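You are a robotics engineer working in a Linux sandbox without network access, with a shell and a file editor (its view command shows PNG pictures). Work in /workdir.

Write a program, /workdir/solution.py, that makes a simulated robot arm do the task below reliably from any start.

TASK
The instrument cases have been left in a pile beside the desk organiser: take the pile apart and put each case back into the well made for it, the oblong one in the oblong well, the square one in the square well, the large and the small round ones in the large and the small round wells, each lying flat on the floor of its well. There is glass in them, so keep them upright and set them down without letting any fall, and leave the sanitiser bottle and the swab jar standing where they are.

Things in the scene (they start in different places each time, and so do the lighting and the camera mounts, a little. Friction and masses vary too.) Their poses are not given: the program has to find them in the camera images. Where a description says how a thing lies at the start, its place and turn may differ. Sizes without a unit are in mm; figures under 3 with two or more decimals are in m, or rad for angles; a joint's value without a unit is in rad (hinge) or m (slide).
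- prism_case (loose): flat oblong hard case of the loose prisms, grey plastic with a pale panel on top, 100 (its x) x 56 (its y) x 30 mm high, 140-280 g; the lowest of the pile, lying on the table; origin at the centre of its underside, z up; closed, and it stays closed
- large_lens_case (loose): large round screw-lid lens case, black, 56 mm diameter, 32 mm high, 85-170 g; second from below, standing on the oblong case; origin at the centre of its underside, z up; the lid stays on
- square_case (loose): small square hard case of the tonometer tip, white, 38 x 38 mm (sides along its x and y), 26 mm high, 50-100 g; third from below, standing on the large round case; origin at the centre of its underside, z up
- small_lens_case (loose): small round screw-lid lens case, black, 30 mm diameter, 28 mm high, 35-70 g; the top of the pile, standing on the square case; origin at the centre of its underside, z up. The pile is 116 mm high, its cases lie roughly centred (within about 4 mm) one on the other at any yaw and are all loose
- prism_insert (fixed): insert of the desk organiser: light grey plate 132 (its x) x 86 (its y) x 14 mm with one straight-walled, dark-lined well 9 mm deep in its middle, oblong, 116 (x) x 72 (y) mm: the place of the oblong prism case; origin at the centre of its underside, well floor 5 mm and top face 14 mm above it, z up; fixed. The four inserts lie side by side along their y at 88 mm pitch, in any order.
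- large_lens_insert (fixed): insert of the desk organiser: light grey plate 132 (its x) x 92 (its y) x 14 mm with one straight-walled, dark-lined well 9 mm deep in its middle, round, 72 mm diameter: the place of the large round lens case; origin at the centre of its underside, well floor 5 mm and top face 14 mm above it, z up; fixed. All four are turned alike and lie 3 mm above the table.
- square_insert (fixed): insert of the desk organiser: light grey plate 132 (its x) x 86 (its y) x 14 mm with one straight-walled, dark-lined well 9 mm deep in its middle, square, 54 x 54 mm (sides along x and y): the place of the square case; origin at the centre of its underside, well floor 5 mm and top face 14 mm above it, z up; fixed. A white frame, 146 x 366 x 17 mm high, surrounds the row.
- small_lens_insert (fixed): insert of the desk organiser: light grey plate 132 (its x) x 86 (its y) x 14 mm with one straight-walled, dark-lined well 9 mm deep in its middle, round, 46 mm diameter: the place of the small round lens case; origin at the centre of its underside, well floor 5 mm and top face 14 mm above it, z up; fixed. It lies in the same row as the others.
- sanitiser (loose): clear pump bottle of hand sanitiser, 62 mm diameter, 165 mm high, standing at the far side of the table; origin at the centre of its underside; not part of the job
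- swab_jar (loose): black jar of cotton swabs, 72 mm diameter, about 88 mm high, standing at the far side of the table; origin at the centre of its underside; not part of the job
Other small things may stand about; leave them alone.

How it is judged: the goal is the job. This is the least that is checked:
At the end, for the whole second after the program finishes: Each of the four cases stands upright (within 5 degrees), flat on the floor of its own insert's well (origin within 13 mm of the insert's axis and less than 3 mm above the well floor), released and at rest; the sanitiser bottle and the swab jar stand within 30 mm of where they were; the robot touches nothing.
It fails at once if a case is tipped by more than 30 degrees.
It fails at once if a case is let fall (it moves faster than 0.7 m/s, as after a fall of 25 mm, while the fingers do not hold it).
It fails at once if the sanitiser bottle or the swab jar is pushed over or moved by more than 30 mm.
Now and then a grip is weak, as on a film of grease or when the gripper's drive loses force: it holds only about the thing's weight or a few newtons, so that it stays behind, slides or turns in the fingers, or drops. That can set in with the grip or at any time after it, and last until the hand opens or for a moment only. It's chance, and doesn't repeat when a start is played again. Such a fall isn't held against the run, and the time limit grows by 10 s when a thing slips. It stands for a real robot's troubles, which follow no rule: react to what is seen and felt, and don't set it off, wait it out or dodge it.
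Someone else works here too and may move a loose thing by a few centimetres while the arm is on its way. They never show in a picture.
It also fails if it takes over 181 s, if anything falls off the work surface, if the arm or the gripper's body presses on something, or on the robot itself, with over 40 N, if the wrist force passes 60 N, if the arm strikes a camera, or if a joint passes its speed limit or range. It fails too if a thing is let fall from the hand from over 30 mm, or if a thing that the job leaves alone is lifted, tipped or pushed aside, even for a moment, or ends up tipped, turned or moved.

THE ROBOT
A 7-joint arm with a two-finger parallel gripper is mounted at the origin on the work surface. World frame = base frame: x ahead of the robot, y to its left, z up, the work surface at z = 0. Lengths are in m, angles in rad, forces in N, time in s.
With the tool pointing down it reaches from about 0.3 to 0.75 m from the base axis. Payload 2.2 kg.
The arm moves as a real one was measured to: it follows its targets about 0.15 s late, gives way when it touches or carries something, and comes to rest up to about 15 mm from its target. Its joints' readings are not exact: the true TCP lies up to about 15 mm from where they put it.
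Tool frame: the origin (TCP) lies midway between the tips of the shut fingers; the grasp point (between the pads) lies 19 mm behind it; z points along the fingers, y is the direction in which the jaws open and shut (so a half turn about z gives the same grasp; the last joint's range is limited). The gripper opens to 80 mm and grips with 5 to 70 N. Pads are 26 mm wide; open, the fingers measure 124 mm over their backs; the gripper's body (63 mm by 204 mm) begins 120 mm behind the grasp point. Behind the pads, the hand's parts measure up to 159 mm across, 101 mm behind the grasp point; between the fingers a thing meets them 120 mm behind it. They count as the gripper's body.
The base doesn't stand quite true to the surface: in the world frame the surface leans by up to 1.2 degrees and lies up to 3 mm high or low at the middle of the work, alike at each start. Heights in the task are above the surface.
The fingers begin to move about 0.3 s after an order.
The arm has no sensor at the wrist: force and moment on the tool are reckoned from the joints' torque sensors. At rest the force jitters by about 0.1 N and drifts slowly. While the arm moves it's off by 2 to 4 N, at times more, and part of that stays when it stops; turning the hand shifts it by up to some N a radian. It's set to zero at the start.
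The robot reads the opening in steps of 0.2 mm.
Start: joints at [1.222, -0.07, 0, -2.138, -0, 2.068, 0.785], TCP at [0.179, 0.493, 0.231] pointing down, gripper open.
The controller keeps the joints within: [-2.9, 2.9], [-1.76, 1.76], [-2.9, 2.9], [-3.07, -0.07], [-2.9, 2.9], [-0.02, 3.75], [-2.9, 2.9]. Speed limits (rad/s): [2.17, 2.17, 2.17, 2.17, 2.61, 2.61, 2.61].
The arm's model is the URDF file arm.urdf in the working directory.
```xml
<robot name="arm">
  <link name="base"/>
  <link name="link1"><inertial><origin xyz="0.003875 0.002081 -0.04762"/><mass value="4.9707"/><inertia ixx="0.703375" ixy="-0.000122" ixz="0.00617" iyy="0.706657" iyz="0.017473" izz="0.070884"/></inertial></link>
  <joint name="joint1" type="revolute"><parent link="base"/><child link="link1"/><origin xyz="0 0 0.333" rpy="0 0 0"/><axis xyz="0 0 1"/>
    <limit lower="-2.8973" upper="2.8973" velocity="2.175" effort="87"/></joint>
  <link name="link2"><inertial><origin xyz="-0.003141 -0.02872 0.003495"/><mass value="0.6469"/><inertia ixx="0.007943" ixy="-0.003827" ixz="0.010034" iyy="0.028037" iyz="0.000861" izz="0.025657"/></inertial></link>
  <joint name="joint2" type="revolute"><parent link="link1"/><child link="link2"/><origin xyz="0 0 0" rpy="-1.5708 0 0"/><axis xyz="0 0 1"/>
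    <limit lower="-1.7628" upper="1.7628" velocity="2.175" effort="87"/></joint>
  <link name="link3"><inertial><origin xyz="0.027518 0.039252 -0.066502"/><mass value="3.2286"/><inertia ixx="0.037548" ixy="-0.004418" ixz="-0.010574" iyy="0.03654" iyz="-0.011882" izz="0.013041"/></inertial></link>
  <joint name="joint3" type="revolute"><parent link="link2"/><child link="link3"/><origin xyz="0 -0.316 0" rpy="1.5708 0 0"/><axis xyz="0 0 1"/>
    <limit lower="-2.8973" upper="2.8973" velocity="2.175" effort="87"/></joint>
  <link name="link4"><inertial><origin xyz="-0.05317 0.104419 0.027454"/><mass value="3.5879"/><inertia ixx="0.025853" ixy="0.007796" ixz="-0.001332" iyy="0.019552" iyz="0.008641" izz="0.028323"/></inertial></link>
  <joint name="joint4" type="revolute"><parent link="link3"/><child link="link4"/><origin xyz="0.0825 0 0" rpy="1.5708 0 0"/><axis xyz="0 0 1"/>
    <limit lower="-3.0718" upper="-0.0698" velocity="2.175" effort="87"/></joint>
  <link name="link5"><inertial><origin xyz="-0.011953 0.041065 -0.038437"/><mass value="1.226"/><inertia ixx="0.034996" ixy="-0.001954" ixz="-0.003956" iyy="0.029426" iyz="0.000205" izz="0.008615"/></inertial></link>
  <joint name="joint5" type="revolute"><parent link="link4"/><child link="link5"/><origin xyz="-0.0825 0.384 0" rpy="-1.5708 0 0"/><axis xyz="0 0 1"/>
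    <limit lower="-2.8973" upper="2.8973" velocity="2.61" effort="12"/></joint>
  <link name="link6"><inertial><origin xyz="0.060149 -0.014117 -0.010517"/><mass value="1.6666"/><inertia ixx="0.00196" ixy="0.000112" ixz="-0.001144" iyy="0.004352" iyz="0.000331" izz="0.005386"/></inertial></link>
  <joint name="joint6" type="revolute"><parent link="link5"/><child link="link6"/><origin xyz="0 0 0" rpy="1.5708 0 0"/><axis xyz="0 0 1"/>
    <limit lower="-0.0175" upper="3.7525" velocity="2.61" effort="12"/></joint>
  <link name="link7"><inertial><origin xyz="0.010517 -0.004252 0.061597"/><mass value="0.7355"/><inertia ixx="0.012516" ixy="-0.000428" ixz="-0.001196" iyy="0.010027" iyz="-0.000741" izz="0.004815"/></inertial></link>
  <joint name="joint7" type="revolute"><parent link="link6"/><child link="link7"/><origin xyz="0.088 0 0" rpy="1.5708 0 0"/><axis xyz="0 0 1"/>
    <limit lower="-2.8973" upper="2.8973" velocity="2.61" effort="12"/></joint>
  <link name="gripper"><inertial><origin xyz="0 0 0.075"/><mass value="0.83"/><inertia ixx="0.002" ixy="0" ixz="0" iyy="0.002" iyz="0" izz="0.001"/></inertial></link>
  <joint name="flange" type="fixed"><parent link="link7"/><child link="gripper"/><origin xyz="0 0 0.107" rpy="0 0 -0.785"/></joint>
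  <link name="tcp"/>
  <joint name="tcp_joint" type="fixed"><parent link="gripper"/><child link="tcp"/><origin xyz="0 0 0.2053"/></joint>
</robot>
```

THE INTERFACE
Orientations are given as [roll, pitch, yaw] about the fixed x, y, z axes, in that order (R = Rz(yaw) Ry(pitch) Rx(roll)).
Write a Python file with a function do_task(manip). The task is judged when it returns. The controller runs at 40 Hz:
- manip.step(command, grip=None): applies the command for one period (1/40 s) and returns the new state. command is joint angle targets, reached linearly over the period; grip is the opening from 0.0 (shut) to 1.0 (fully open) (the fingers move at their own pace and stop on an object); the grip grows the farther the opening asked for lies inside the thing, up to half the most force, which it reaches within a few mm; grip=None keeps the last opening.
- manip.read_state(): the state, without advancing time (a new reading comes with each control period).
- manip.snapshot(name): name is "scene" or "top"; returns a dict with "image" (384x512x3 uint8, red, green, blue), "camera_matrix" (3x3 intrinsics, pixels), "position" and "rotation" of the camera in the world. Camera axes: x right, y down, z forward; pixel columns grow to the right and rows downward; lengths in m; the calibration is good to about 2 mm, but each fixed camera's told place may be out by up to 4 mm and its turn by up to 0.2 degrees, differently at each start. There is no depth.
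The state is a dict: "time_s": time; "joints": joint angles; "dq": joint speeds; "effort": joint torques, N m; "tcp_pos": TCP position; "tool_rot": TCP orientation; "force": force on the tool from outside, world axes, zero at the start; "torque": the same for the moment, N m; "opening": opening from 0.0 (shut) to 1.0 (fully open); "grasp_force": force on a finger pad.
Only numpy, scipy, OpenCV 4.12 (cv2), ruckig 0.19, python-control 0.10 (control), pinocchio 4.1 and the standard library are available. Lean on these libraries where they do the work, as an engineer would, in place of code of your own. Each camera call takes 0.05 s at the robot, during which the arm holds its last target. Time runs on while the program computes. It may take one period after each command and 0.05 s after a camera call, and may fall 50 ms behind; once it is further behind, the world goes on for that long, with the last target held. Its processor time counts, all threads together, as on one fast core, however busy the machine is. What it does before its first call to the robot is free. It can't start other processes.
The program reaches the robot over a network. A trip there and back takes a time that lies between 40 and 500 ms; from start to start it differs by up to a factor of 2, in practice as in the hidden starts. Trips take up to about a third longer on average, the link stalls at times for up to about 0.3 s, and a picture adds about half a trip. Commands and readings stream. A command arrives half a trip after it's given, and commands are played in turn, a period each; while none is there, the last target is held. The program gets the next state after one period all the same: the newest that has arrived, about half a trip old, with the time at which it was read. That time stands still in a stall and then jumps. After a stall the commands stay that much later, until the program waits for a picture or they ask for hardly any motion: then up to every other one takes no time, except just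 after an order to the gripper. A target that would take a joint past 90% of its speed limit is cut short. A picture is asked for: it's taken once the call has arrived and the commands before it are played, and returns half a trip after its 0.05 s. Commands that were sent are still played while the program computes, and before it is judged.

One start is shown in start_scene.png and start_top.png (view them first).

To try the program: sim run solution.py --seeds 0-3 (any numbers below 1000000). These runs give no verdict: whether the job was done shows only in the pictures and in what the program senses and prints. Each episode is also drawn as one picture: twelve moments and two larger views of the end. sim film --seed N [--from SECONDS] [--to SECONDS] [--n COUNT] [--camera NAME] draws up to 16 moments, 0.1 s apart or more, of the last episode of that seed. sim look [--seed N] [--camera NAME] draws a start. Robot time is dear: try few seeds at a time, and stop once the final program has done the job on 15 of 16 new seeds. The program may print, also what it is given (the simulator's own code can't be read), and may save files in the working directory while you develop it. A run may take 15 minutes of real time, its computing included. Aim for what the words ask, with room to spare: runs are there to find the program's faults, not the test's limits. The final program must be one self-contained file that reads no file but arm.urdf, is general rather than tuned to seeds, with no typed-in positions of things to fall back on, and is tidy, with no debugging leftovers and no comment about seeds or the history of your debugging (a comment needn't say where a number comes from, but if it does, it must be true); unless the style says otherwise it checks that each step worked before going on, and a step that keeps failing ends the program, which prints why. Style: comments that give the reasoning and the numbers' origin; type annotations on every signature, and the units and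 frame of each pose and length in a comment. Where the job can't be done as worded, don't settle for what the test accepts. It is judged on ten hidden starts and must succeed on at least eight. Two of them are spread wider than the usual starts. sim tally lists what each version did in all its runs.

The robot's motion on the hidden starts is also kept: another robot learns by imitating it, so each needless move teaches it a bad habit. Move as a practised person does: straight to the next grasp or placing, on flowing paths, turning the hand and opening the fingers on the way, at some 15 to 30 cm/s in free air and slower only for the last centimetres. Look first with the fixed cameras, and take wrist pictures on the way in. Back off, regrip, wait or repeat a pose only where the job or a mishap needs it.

View /workdir/start_scene.png

View /workdir/start_top.png

```bash
cd /workdir; ls -la; sim --help; sim run --help; sim look --help; sim film --help; nproc; python -V
```

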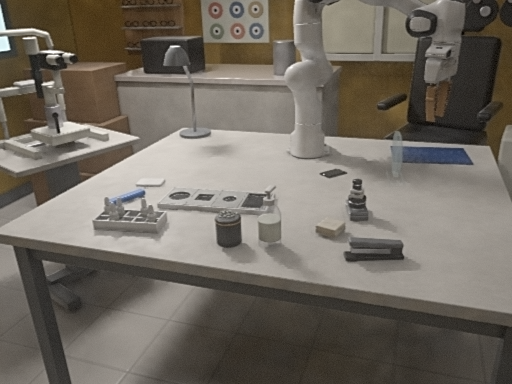

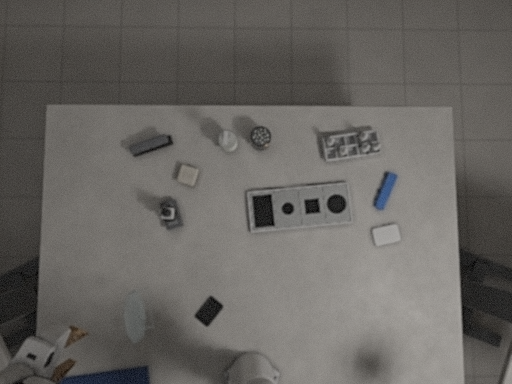

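```text
total 552
drwxr-xr-x  3 agent agent   4096 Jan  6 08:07 .
drwxr-xr-x 23 root  root    4096 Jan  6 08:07 ..
-rw-r--r--  1 agent agent   3568 Jan  1  1970 arm.urdf
drwxr-xr-x  2 agent agent   4096 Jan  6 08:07 pics
-rw-r--r--  1 agent agent 273086 Jan  1  1970 start_scene.png
-rw-r--r--  1 agent agent 273016 Jan  1  1970 start_top.png
usage: sim [-h] {run,look,film,tally} ...

positional arguments:
  {run,look,film,tally}

options:
  -h, --help            show this help message and exit
usage: sim run [-h] [--seeds SEEDS] [--film] program

positional arguments:
  program

options:
  -h, --help     show this help message and exit
  --seeds SEEDS
  --film
usage: sim look [-h] [--seed SEED] [--camera CAMERA]

options:
  -h, --help       show this help message and exit
  --seed SEED
  --camera CAMERA
usage: sim film [-h] [--seed SEED] [--from START] [--to STOP] [--n N]
                [--camera CAMERA]

options:
  -h, --help       show this help message and exit
  --seed SEED
  --from START
  --to STOP
  --n N
  --camera CAMERA
4
Python 3.13.15
```

```bash
cd /workdir; ls pics; for s in 0 1 2; do sim look --seed $s; done; sim look --seed 0 --camera top; ls -la pics; sim tally; python -c "import matplotlib" ; python -c "import PIL"; pip list 2>/dev/null
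```

```bash
cd /workdir; python -c "
import cv2,numpy as np
a=cv2.imread('start_top.png');b=cv2.imread('start_scene.png')
cv2.imwrite('/tmp/a.png',np.vstack([cv2.resize(a[120:260,130:380],None,fx=5,fy=5,interpolation=cv2.INTER_CUBIC),cv2.resize(b[150:270,140:390],None,fx=5,fy=5,interpolation=cv2.INTER_CUBIC)]))"
```

View /tmp/a.png

```text
picture: /workdir/pics/look_1.png
picture: /workdir/pics/look_2.png
picture: /workdir/pics/look_3.png
picture: /workdir/pics/look_4.png
total 1088
drwxr-xr-x 2 agent agent   4096 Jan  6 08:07 .
drwxr-xr-x 3 agent agent   4096 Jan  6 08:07 ..
-rw-r--r-- 1 agent agent 276318 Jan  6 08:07 look_1.png
-rw-r--r-- 1 agent agent 271366 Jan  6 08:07 look_2.png
-rw-r--r-- 1 agent agent 279991 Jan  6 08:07 look_3.png
-rw-r--r-- 1 agent agent 266810 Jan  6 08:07 look_4.png
no runs yet
```

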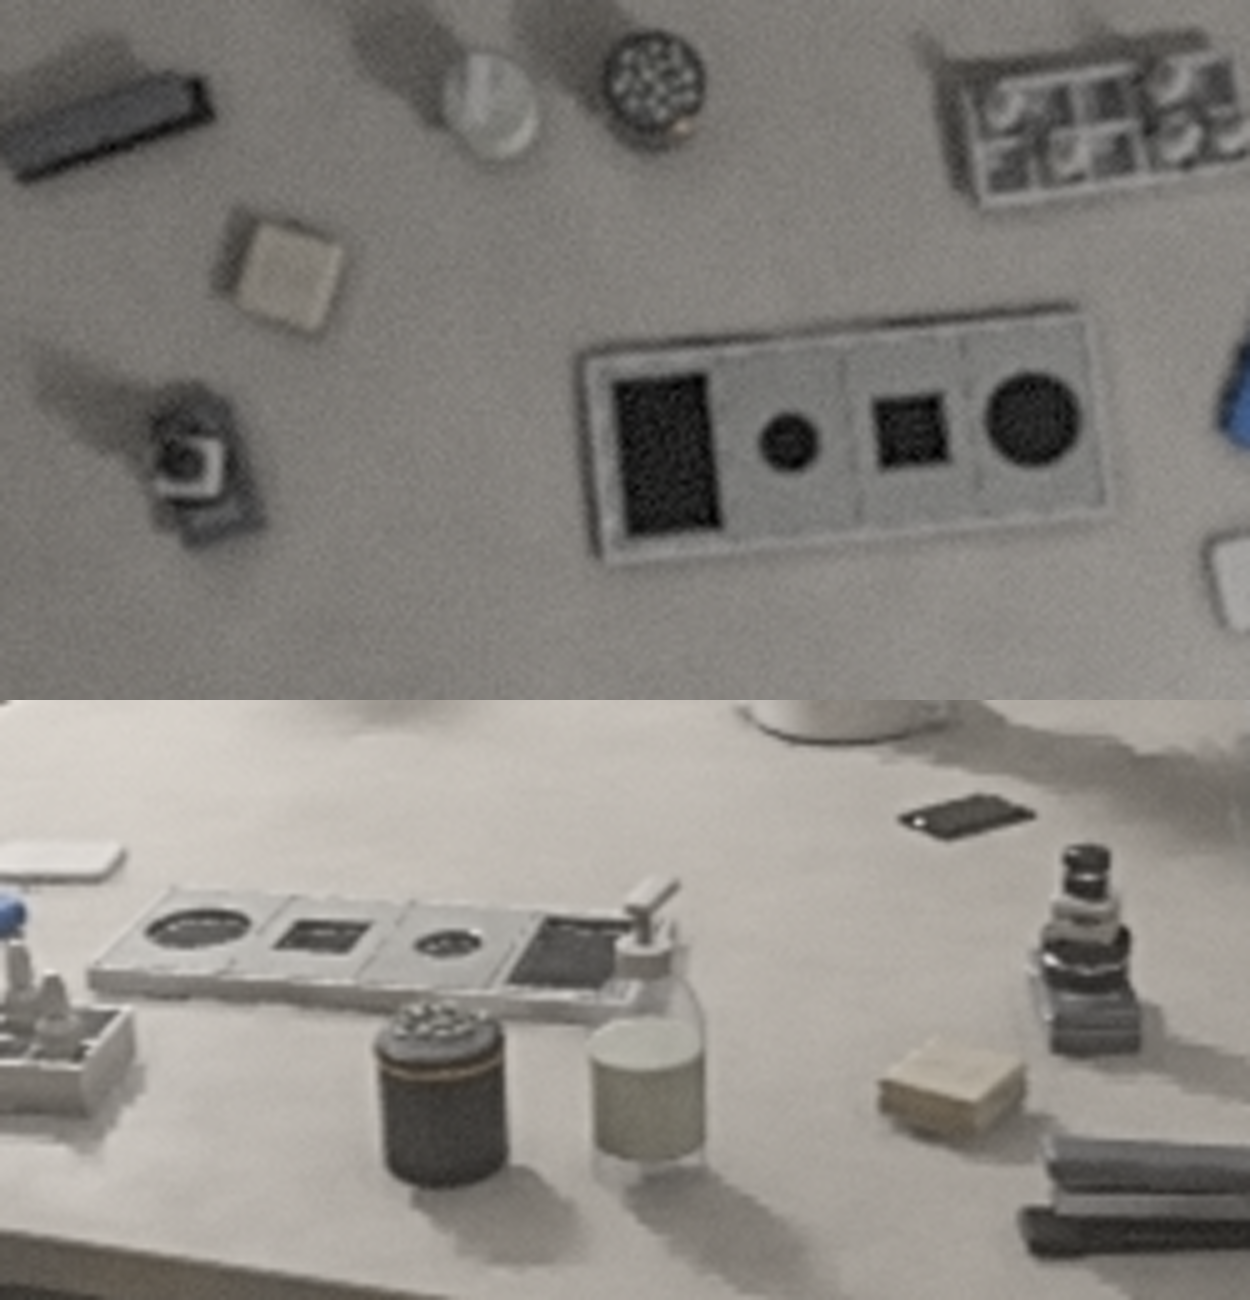

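```bash
cd /workdir; mkdir -p looks; for s in 0 1 2 3 4 5 6 7 8 9 10 11; do for c in scene top; do p=$(sim look --seed $s --camera $c | sed 's/picture: //'); mv $p looks/${c}_$s.png; done; done; python -c "
import cv2,numpy as np
for c in ['scene','top']:
  im=[cv2.imread(f'looks/{c}_{s}.png') for s in range(12)]
  cv2.imwrite(f'/tmp/{c}.png',np.vstack([np.hstack(im[i*3:i*3+3]) for i in range(4)]))"
```

View /tmp/top.png

View /tmp/scene.png

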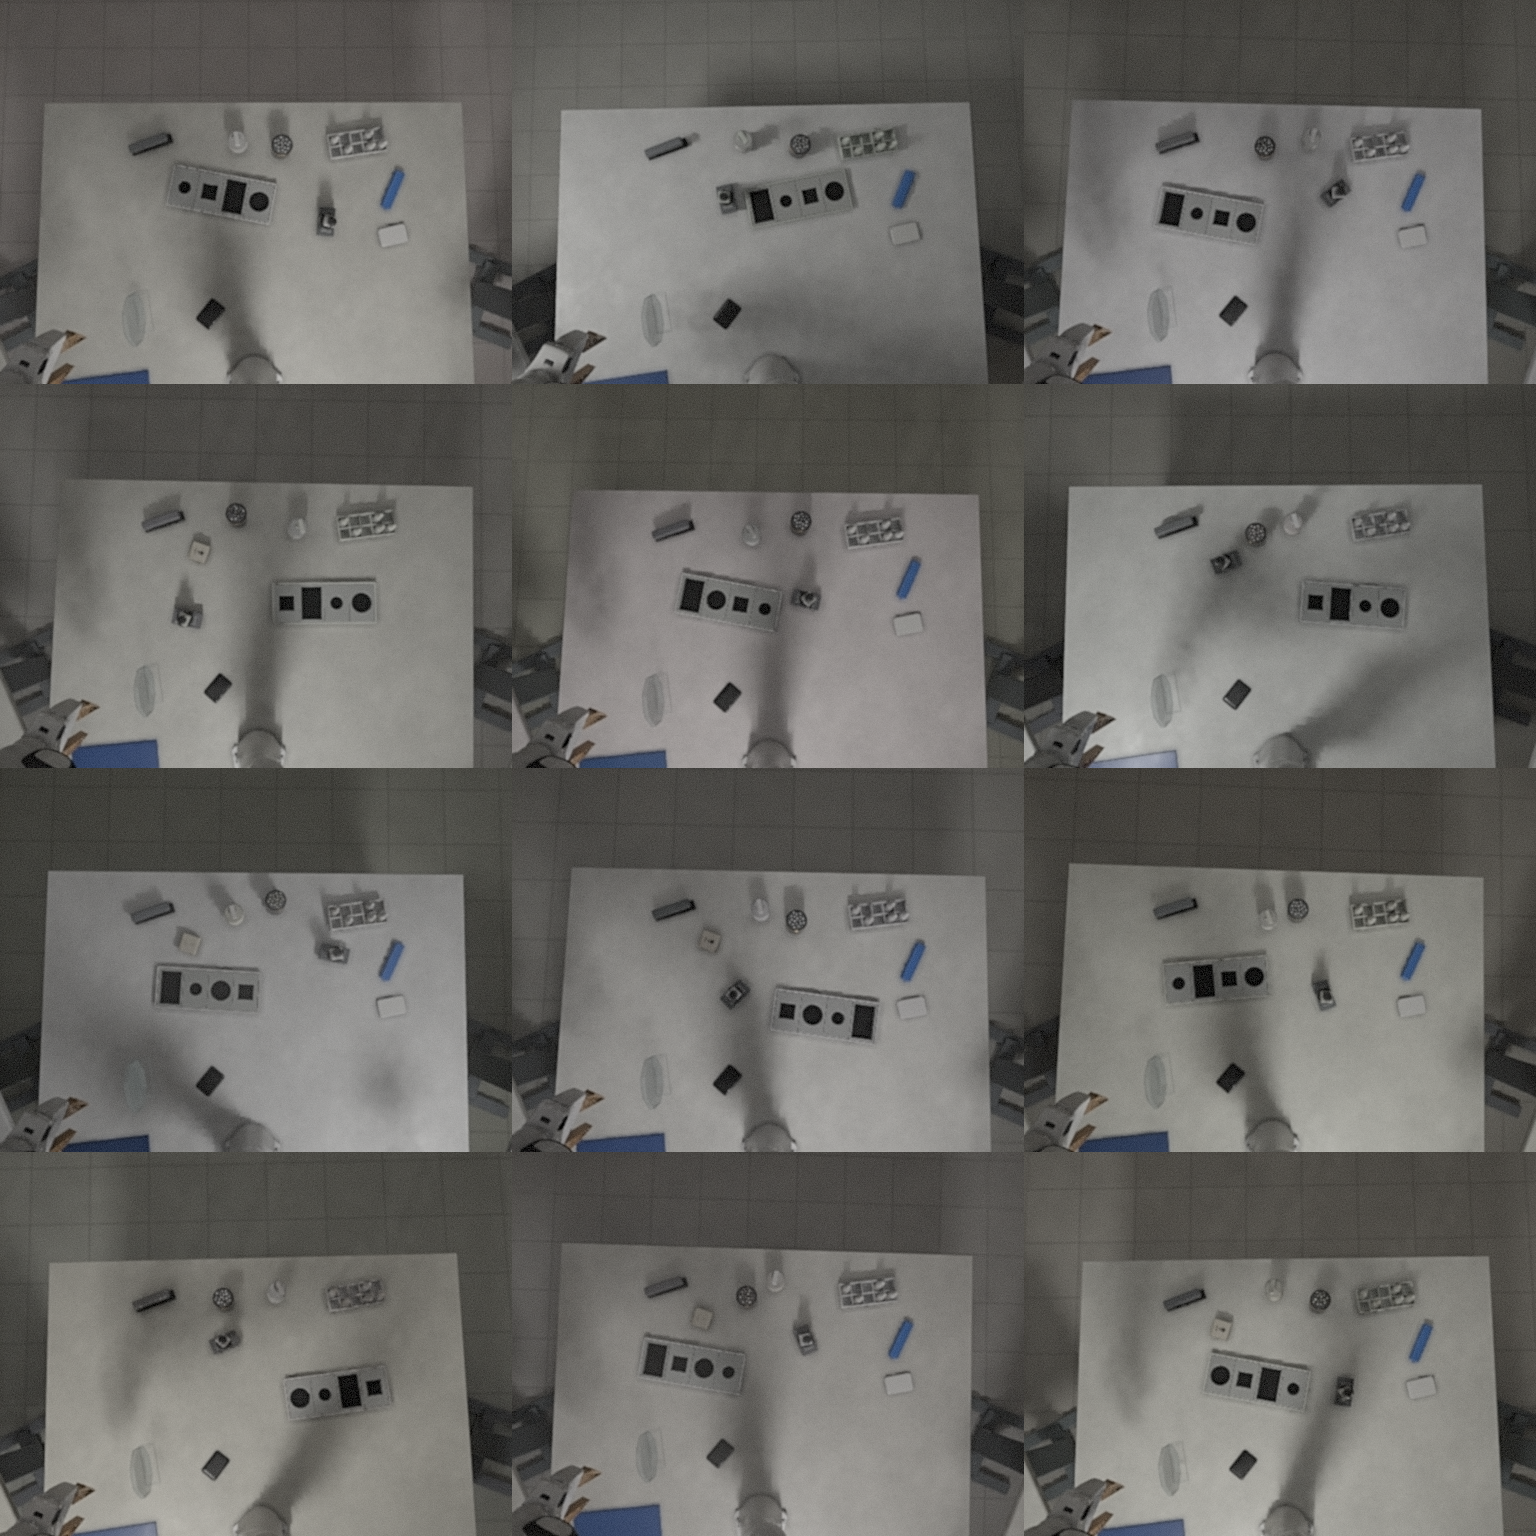

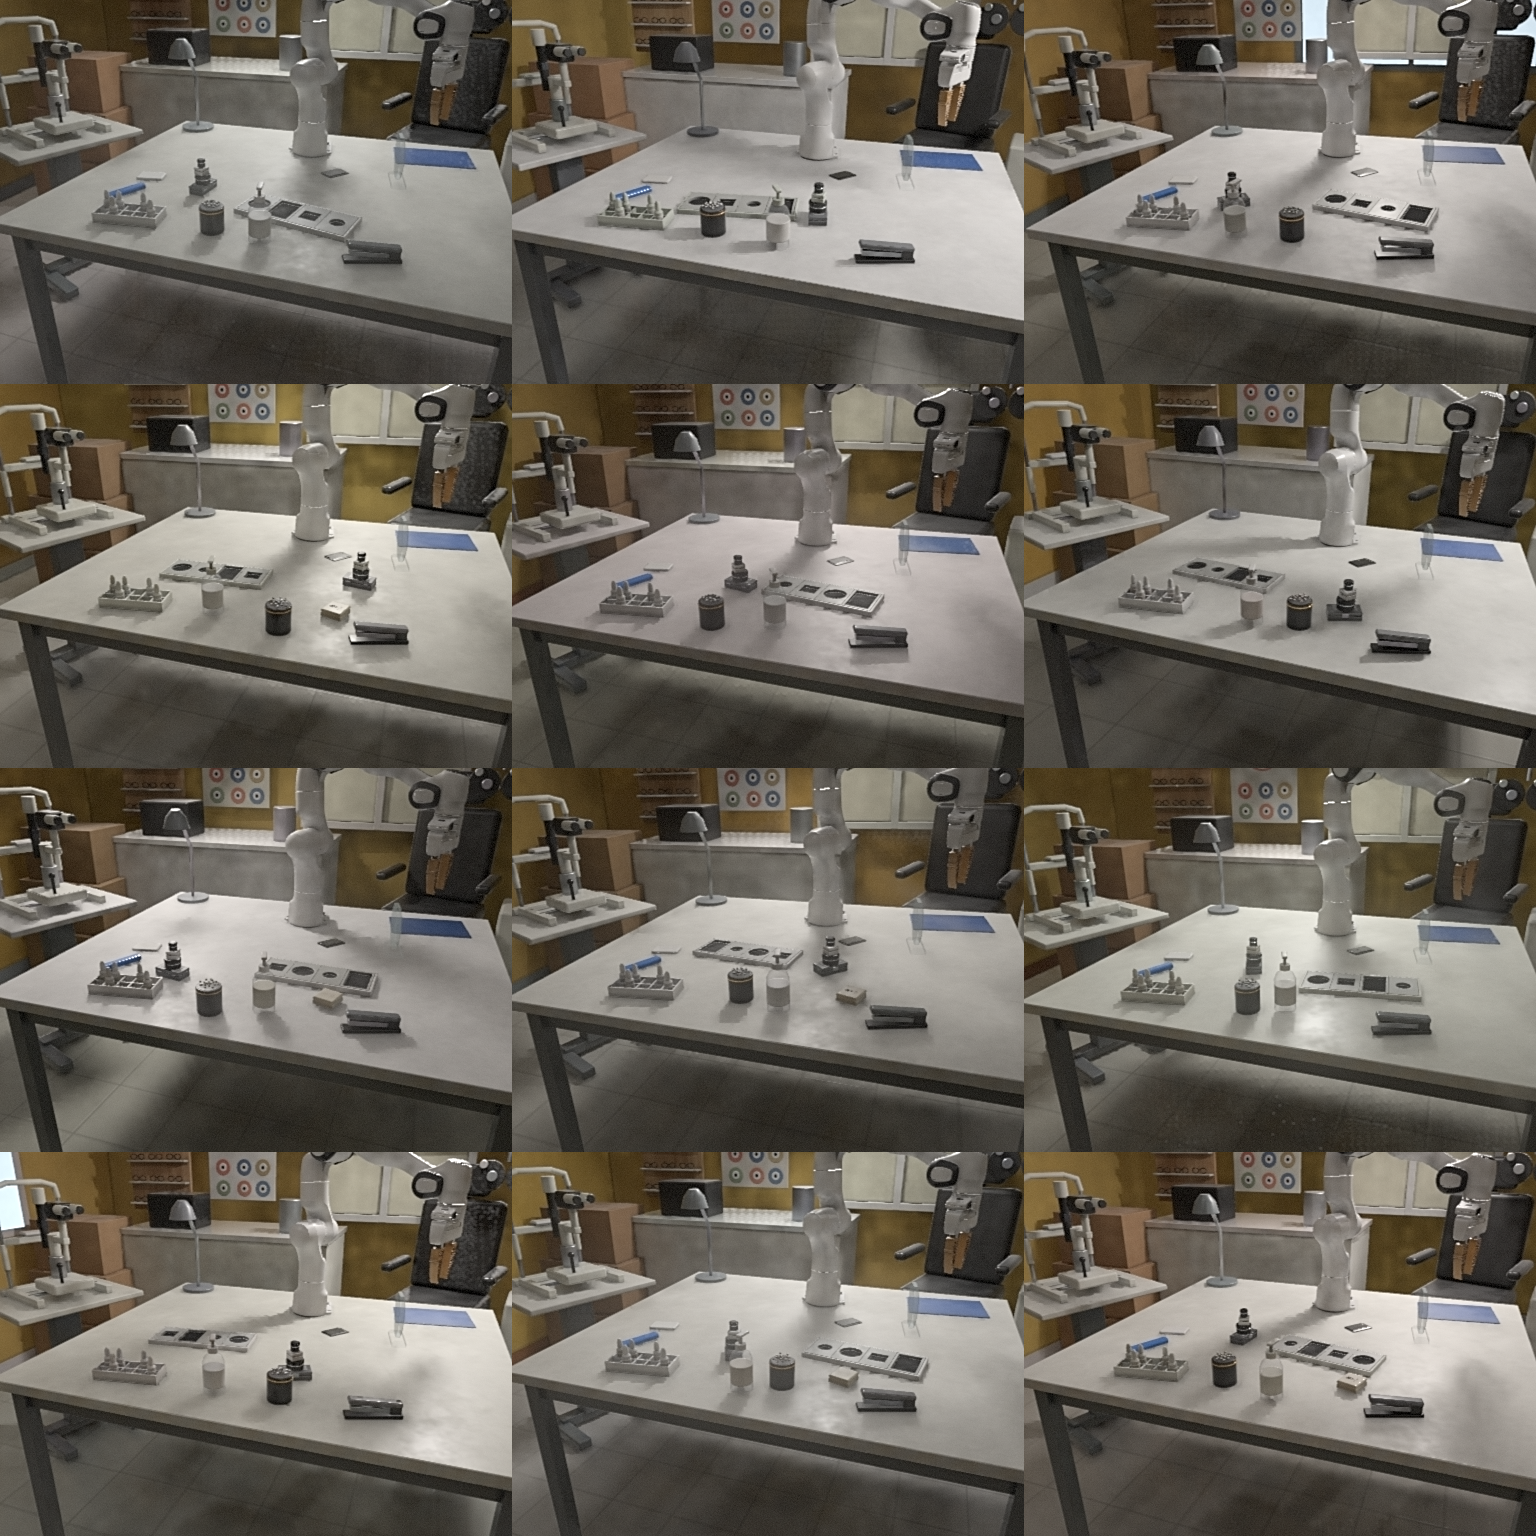

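```bash
cd /workdir; mkdir -p dev data; cat > dev/probe1.py <<'E'
import numpy as np, pinocchio as pin, pickle, time, os
m=pin.buildModelFromUrdf('arm.urdf'); d=m.createData(); F=m.getFrameId('tcp')
def fk(q):
    pin.framesForwardKinematics(m,d,q); return d.oMf[F].copy()
def Rz(a): return pin.rpy.rpyToMatrix(np.pi,0,a)
def ik(q,p,R):
    q=q.copy()
    for i in range(20):
        T=fk(q); e=np.r_[p-T.translation,pin.log3(R@T.rotation.T)]
        if np.abs(e).max()<1e-6: break
        J=pin.computeFrameJacobian(m,d,q,F,pin.LOCAL_WORLD_ALIGNED)
        J[:,2]=0
        q+=np.linalg.pinv(J)@e
    return q
def do_task(manip):
    log=[];pics=[]
    s=manip.read_state(); print(s)
    q=np.array(s['joints']); T=fk(q); print(T)
    def snap(tag,n=1):
        for i in range(n):
          for c in ['top','scene']:
            t0=manip.read_state()['time_s']
            r=manip.snapshot(c); pics.append((tag,c,r,manip.read_state(),t0))
    snap('start',3)
    p=T.translation.copy(); yaw=np.arctan2(T.rotation[1,0],T.rotation[0,0]); print(yaw)
    for k,(P,Y,g) in enumerate([((.45,.25,.2),0,1),((.5,.2,.14),0,0.5),((.5,.2,.14),np.pi/2,1),((.5,0,.14),.7,1),((.5,-.25,.14),0,1),((.5,-.25,.14),-np.pi/2,0),((.42,-.1,.06),-.6,1)]):
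        P=np.array(P); N=int(40*max(1.2,np.linalg.norm(P-p)/.18,abs(Y-yaw)/.9))
        for i in range(N+40):
            u=min(1,(i+1)/N); u=u**3*(10-15*u+6*u*u)
            pp=p+(P-p)*u
            q=ik(q,pp,Rz(yaw+(Y-yaw)*u)); s=manip.step(q,g); log.append((q.copy(),pp,g,s))
        p=P;yaw=Y
        print(k,s['time_s'],np.round((np.array(s['tcp_pos'])-P)*1000,1),np.round(np.array(s['joints'])-q,4),np.round(s['force'],1))
        snap(k)
    pickle.dump((log,pics),open(f'data/p1_{int(time.time()*1000)}.pkl','wb'))
E
sim run dev/probe1.py --seeds 0-1; ls data
```

```text
seed 0: ran (26.16 s)
  peaks (forces smoothed over 0.04 s; joint_speed as a share of its limit): {'wrist_N': 1.44, 'joint_speed': 0.63}
  printed:
    {'time_s': 0.0, 'joints': array([ 1.22199459e+00, -7.09405923e-02,  1.00601894e-05, -2.14010323e+00,
           -1.40891431e-07,  2.06796150e+00,  7.85010056e-01]), 'dq': array([-0.00214169, -0.00117677, -0.00166187, -0.00087856,  0.00085549,
            0.0034355 ,  0.00030832]), 'effort': array([ 7.78471242e-03, -2.83518475e+01, -2.61500773e-02,  2.28091299e+01,
            5.59396169e-01,  2.41784049e+00,  9.88210396e-02]), 'tcp_pos': array([0.17916745, 0.49267843, 0.23056387]), 'tool_rot': array([3.14159180e+00, 1.20113260e-03, 1.22199463e+00]), 'force': array([0., 0., 0.]), 'torque': array([-0.0016986 , -0.00109872, -0.00255496]), 'grasp_force': 0.0, 'opening': 1.0004347826086957}
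      R =
        0.341771     0.939783 -0.000416602
        0.939782    -0.341771  -0.00112659
     -0.00120113 -6.47902e-06    -0.999999
      p = 0.179164  0.49268 0.230564
    
    1.221995159224011
    0 5.0917 [-5.9 -3.1 -0.7] [ 0.0205 -0.0097 -0.0208 -0.0105  0.     -0.0101 -0.012 ] [ 2.2 -4.4 -1.5]
    1 8.0167 [-6.7 -2.1 -0.1] [ 0.0204 -0.0087 -0.019  -0.0083  0.     -0.0144  0.0182] [ 5.3 -4.  -1.7]
    2 11.45 [-6.1 -2.1  0.1] [ 0.0201 -0.0087 -0.019  -0.0081  0.     -0.013   0.0184] [-4.   0.9 -0.6]
    3 14.3667 [-0.6  0.4 -3.4] [ 0.0184  0.0214 -0.0176  0.0223  0.     -0.0251 -0.0115] [0.5 0.4 0. ]
    4 17.4667 [ 0.4  0.1 -1. ] [ 0.021  -0.0099 -0.0198 -0.0207  0.      0.028  -0.0115] [ 3.4 -5.2 -0.8]
    5 20.9083 [ 0.5  0.2 -1. ] [ 0.0209 -0.0099 -0.0195 -0.0207  0.      0.0279 -0.0113] [ -0.3 -10.2  -1.5]
    6 23.8083 [-1.4  1.7 -4.2] [-0.009   0.0218  0.0123  0.0201  0.     -0.0245  0.0199] [ 2.  -6.6 -1.3]
seed 1: ran (23.53 s, 0.05 s of it while the program computed)
  peaks (forces smoothed over 0.04 s; joint_speed as a share of its limit): {'wrist_N': 1.45, 'joint_speed': 0.63}
  printed:
    {'time_s': 0.0, 'joints': array([ 1.22200105e+00, -7.09346747e-02,  1.05524892e-06, -2.14010965e+00,
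            1.68314797e-06,  2.06797858e+00,  7.84997293e-01]), 'dq': array([-0.00181902, -0.00035729,  0.00254805,  0.00103037,  0.00113248,
            0.00176057,  0.0009405 ]), 'effort': array([ 1.15954052e-02, -2.83234924e+01, -1.25187118e-02,  2.28428835e+01,
            5.84654597e-01,  2.42873086e+00,  9.83770739e-02]), 'tcp_pos': array([0.17916892, 0.49268003, 0.23055928]), 'tool_rot': array([-3.14159125e+00,  1.19639821e-03,  1.22200400e+00]), 'force': array([0., 0., 0.]), 'torque': array([ 0.00252126, -0.00576853,  0.00170668]), 'grasp_force': 0.0, 'opening': 1.0004347826086957}
      R =
        0.341762     0.939786 -0.000417093
        0.939786    -0.341763  -0.00112137
      -0.0011964 -8.73479e-06    -0.999999
      p = 0.179165 0.492681 0.230559
    
    1.2220045275767222
    0 4.3583 [-5.9 -3.1 -0.7] [ 0.0205 -0.0097 -0.0208 -0.0105  0.     -0.0101 -0.012 ] [-3.4  3.5 -2.4]
    1 7.0333 [-6.7 -2.1 -0.1] [ 0.0204 -0.0087 -0.019  -0.0083  0.     -0.0144  0.0182] [-5.2  1.9 -0.2]
    2 10.2333 [-6.1 -2.1  0.1] [ 0.0201 -0.0087 -0.019  -0.0081  0.     -0.013   0.0184] [0.7 1.9 0.9]
    3 12.9083 [-0.6  0.4 -3.4] [ 0.0184  0.0214 -0.0176  0.0223  0.     -0.0251 -0.0115] [-1.8 -0.   1.9]
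    4 15.7583 [ 0.6  0.2 -1.2] [ 0.0197 -0.0093 -0.0182 -0.0204  0.      0.028  -0.0113] [-4.4 -0.8 -0.2]
    5 18.9667 [ 0.6  0.2 -1.2] [ 0.0197 -0.0093 -0.0182 -0.0204  0.      0.028  -0.0112] [-4.8  3.4  1. ]
    6 21.65 [-1.4  1.7 -4.2] [-0.0095  0.0217  0.0127  0.02    0.     -0.0245  0.0198] [-3.6  1.5 -0.4]
seed 0 drawn, picture: /workdir/pics/film_2_0.png
seed 1 drawn, picture: /workdir/pics/film_2_1.png
2 run
p1_1799222924435.pkl
p1_1799222925945.pkl
```

View /workdir/pics/film_2_0.png

```bash
cd /workdir; cat > dev/v1.py <<'E'
import pickle,glob,cv2,numpy as np
np.set_printoptions(precision=4,suppress=True,linewidth=200)
for n,f in enumerate(sorted(glob.glob('data/p1_*'))):
    log,pics=pickle.load(open(f,'rb'))
    for tag,c,r,s,t0 in pics[:4]:
        print(c,r.keys(),r['camera_matrix'],r['position'],r['rotation'],t0,s['time_s'])
    a=[p[2]['image'].astype(float) for p in pics if p[0]=='start' and p[1]=='top']; print('noise',np.std(a[0]-a[1])/1.41)
    a=[p[2]['image'].astype(float) for p in pics if p[0]=='start' and p[1]=='scene']; print('noise',np.std(a[0]-a[1])/1.41)
    rows={'top':[],'scene':[]}
    for tag,c,r,s,t0 in pics[6:]:
        K=r['camera_matrix'];R=r['rotation'];x=K@R.T@(s['tcp_pos']-r['position']);x=x[:2]/x[2]
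        x0,y0=int(x[0])-40,int(x[1])-(60 if c=='scene' else 40)
        im=cv2.resize(r['image'][y0:y0+80,x0:x0+80,::-1],None,fx=5,fy=5,interpolation=cv2.INTER_CUBIC)
        cv2.circle(im,(int((x[0]-x0+.5)*5),int((x[1]-y0+.5)*5)),3,(0,255,0),-1)
        rows[c].append(im)
    z=np.zeros((400,400,3),np.uint8)
    cv2.imwrite(f'/tmp/h{n}.png',np.vstack([np.hstack(rows['scene'][:4]),np.hstack(rows['top'][:4]),np.hstack(rows['scene'][4:]+[z]),np.hstack(rows['top'][4:]+[z])]))
E
python dev/v1.py
```

View /tmp/h0.png

View /tmp/h1.png

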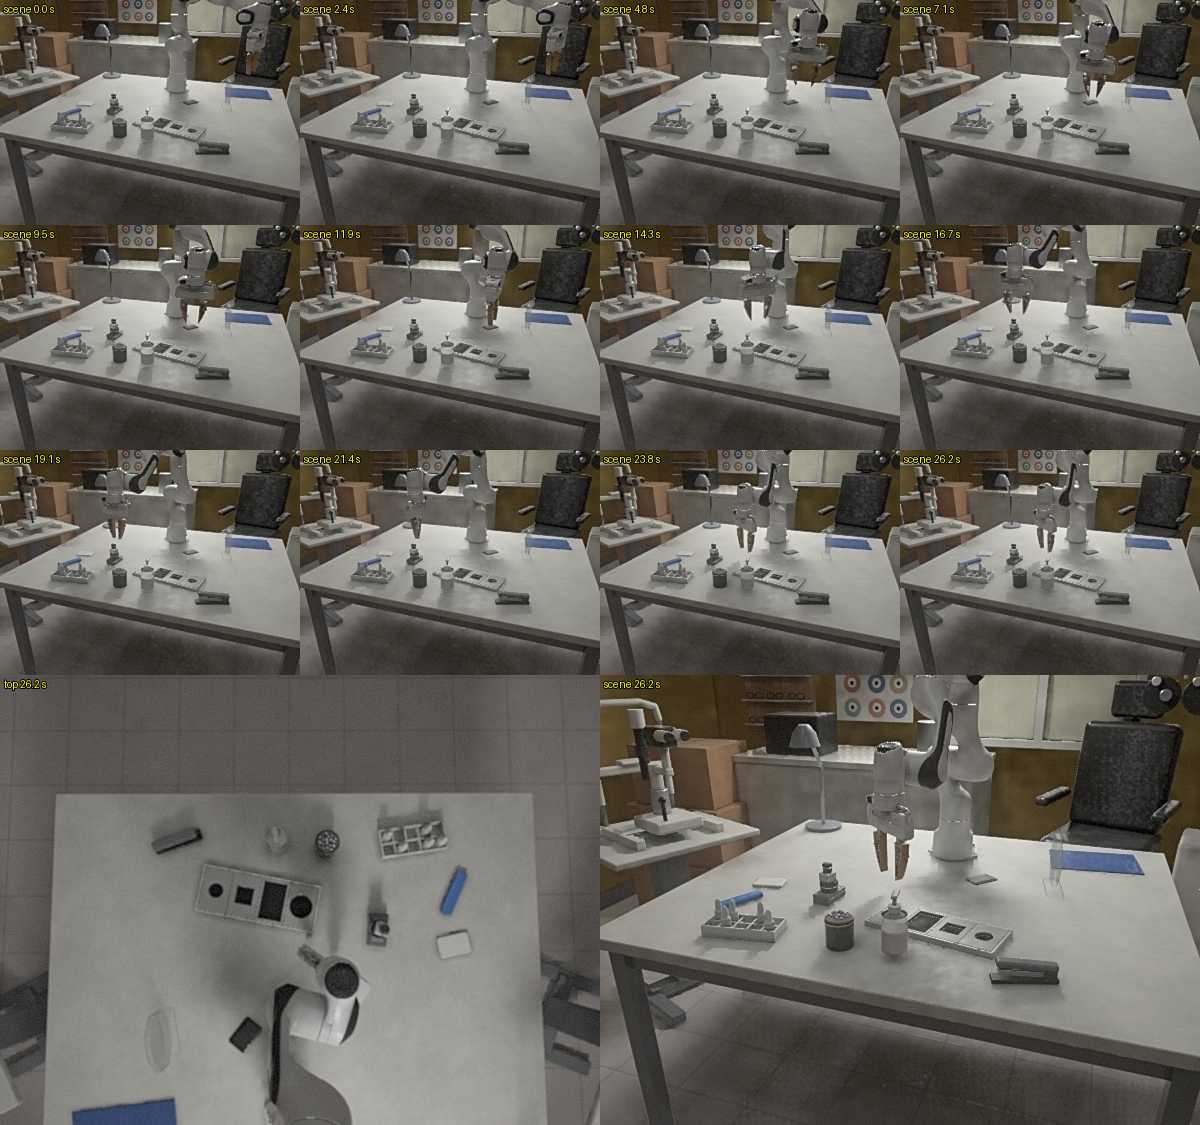

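```text
top dict_keys(['image', 'camera_matrix', 'position', 'rotation']) [[346.4915   0.     257.6825]
 [  0.     346.4915 195.2891]
 [  0.       0.       1.    ]] [ 0.5149 -0.0238  1.2384] [-3.057   0.02   -1.5909] 0.0 0.1667
scene dict_keys(['image', 'camera_matrix', 'position', 'rotation']) [[465.273    0.     263.8277]
 [  0.     465.273  190.3827]
 [  0.       0.       1.    ]] [1.8585 0.3949 0.6182] [-1.9692 -0.0236  1.8783] 0.1667 0.4083
top dict_keys(['image', 'camera_matrix', 'position', 'rotation']) [[346.4915   0.     257.6825]
 [  0.     346.4915 195.2891]
 [  0.       0.       1.    ]] [ 0.5149 -0.0238  1.2384] [-3.057   0.02   -1.5909] 0.4083 0.6333
scene dict_keys(['image', 'camera_matrix', 'position', 'rotation']) [[465.273    0.     263.8277]
 [  0.     465.273  190.3827]
 [  0.       0.       1.    ]] [1.8585 0.3949 0.6182] [-1.9692 -0.0236  1.8783] 0.6333 0.8667
noise 3.347139475432773
noise 2.205462123886473
Traceback (most recent call last):
  File "/workdir/dev/v1.py", line 11, in <module>
    K=r['camera_matrix'];R=r['rotation'];x=K@R.T@(s['tcp_pos']-r['position']);x=x[:2]/x[2]
                                                                                ~^^^^
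IndexError: invalid index to scalar variable.
```

```text
The path /tmp/h0.png does not exist. Please provide a valid path.
```

```text
The path /tmp/h1.png does not exist. Please provide a valid path.
```

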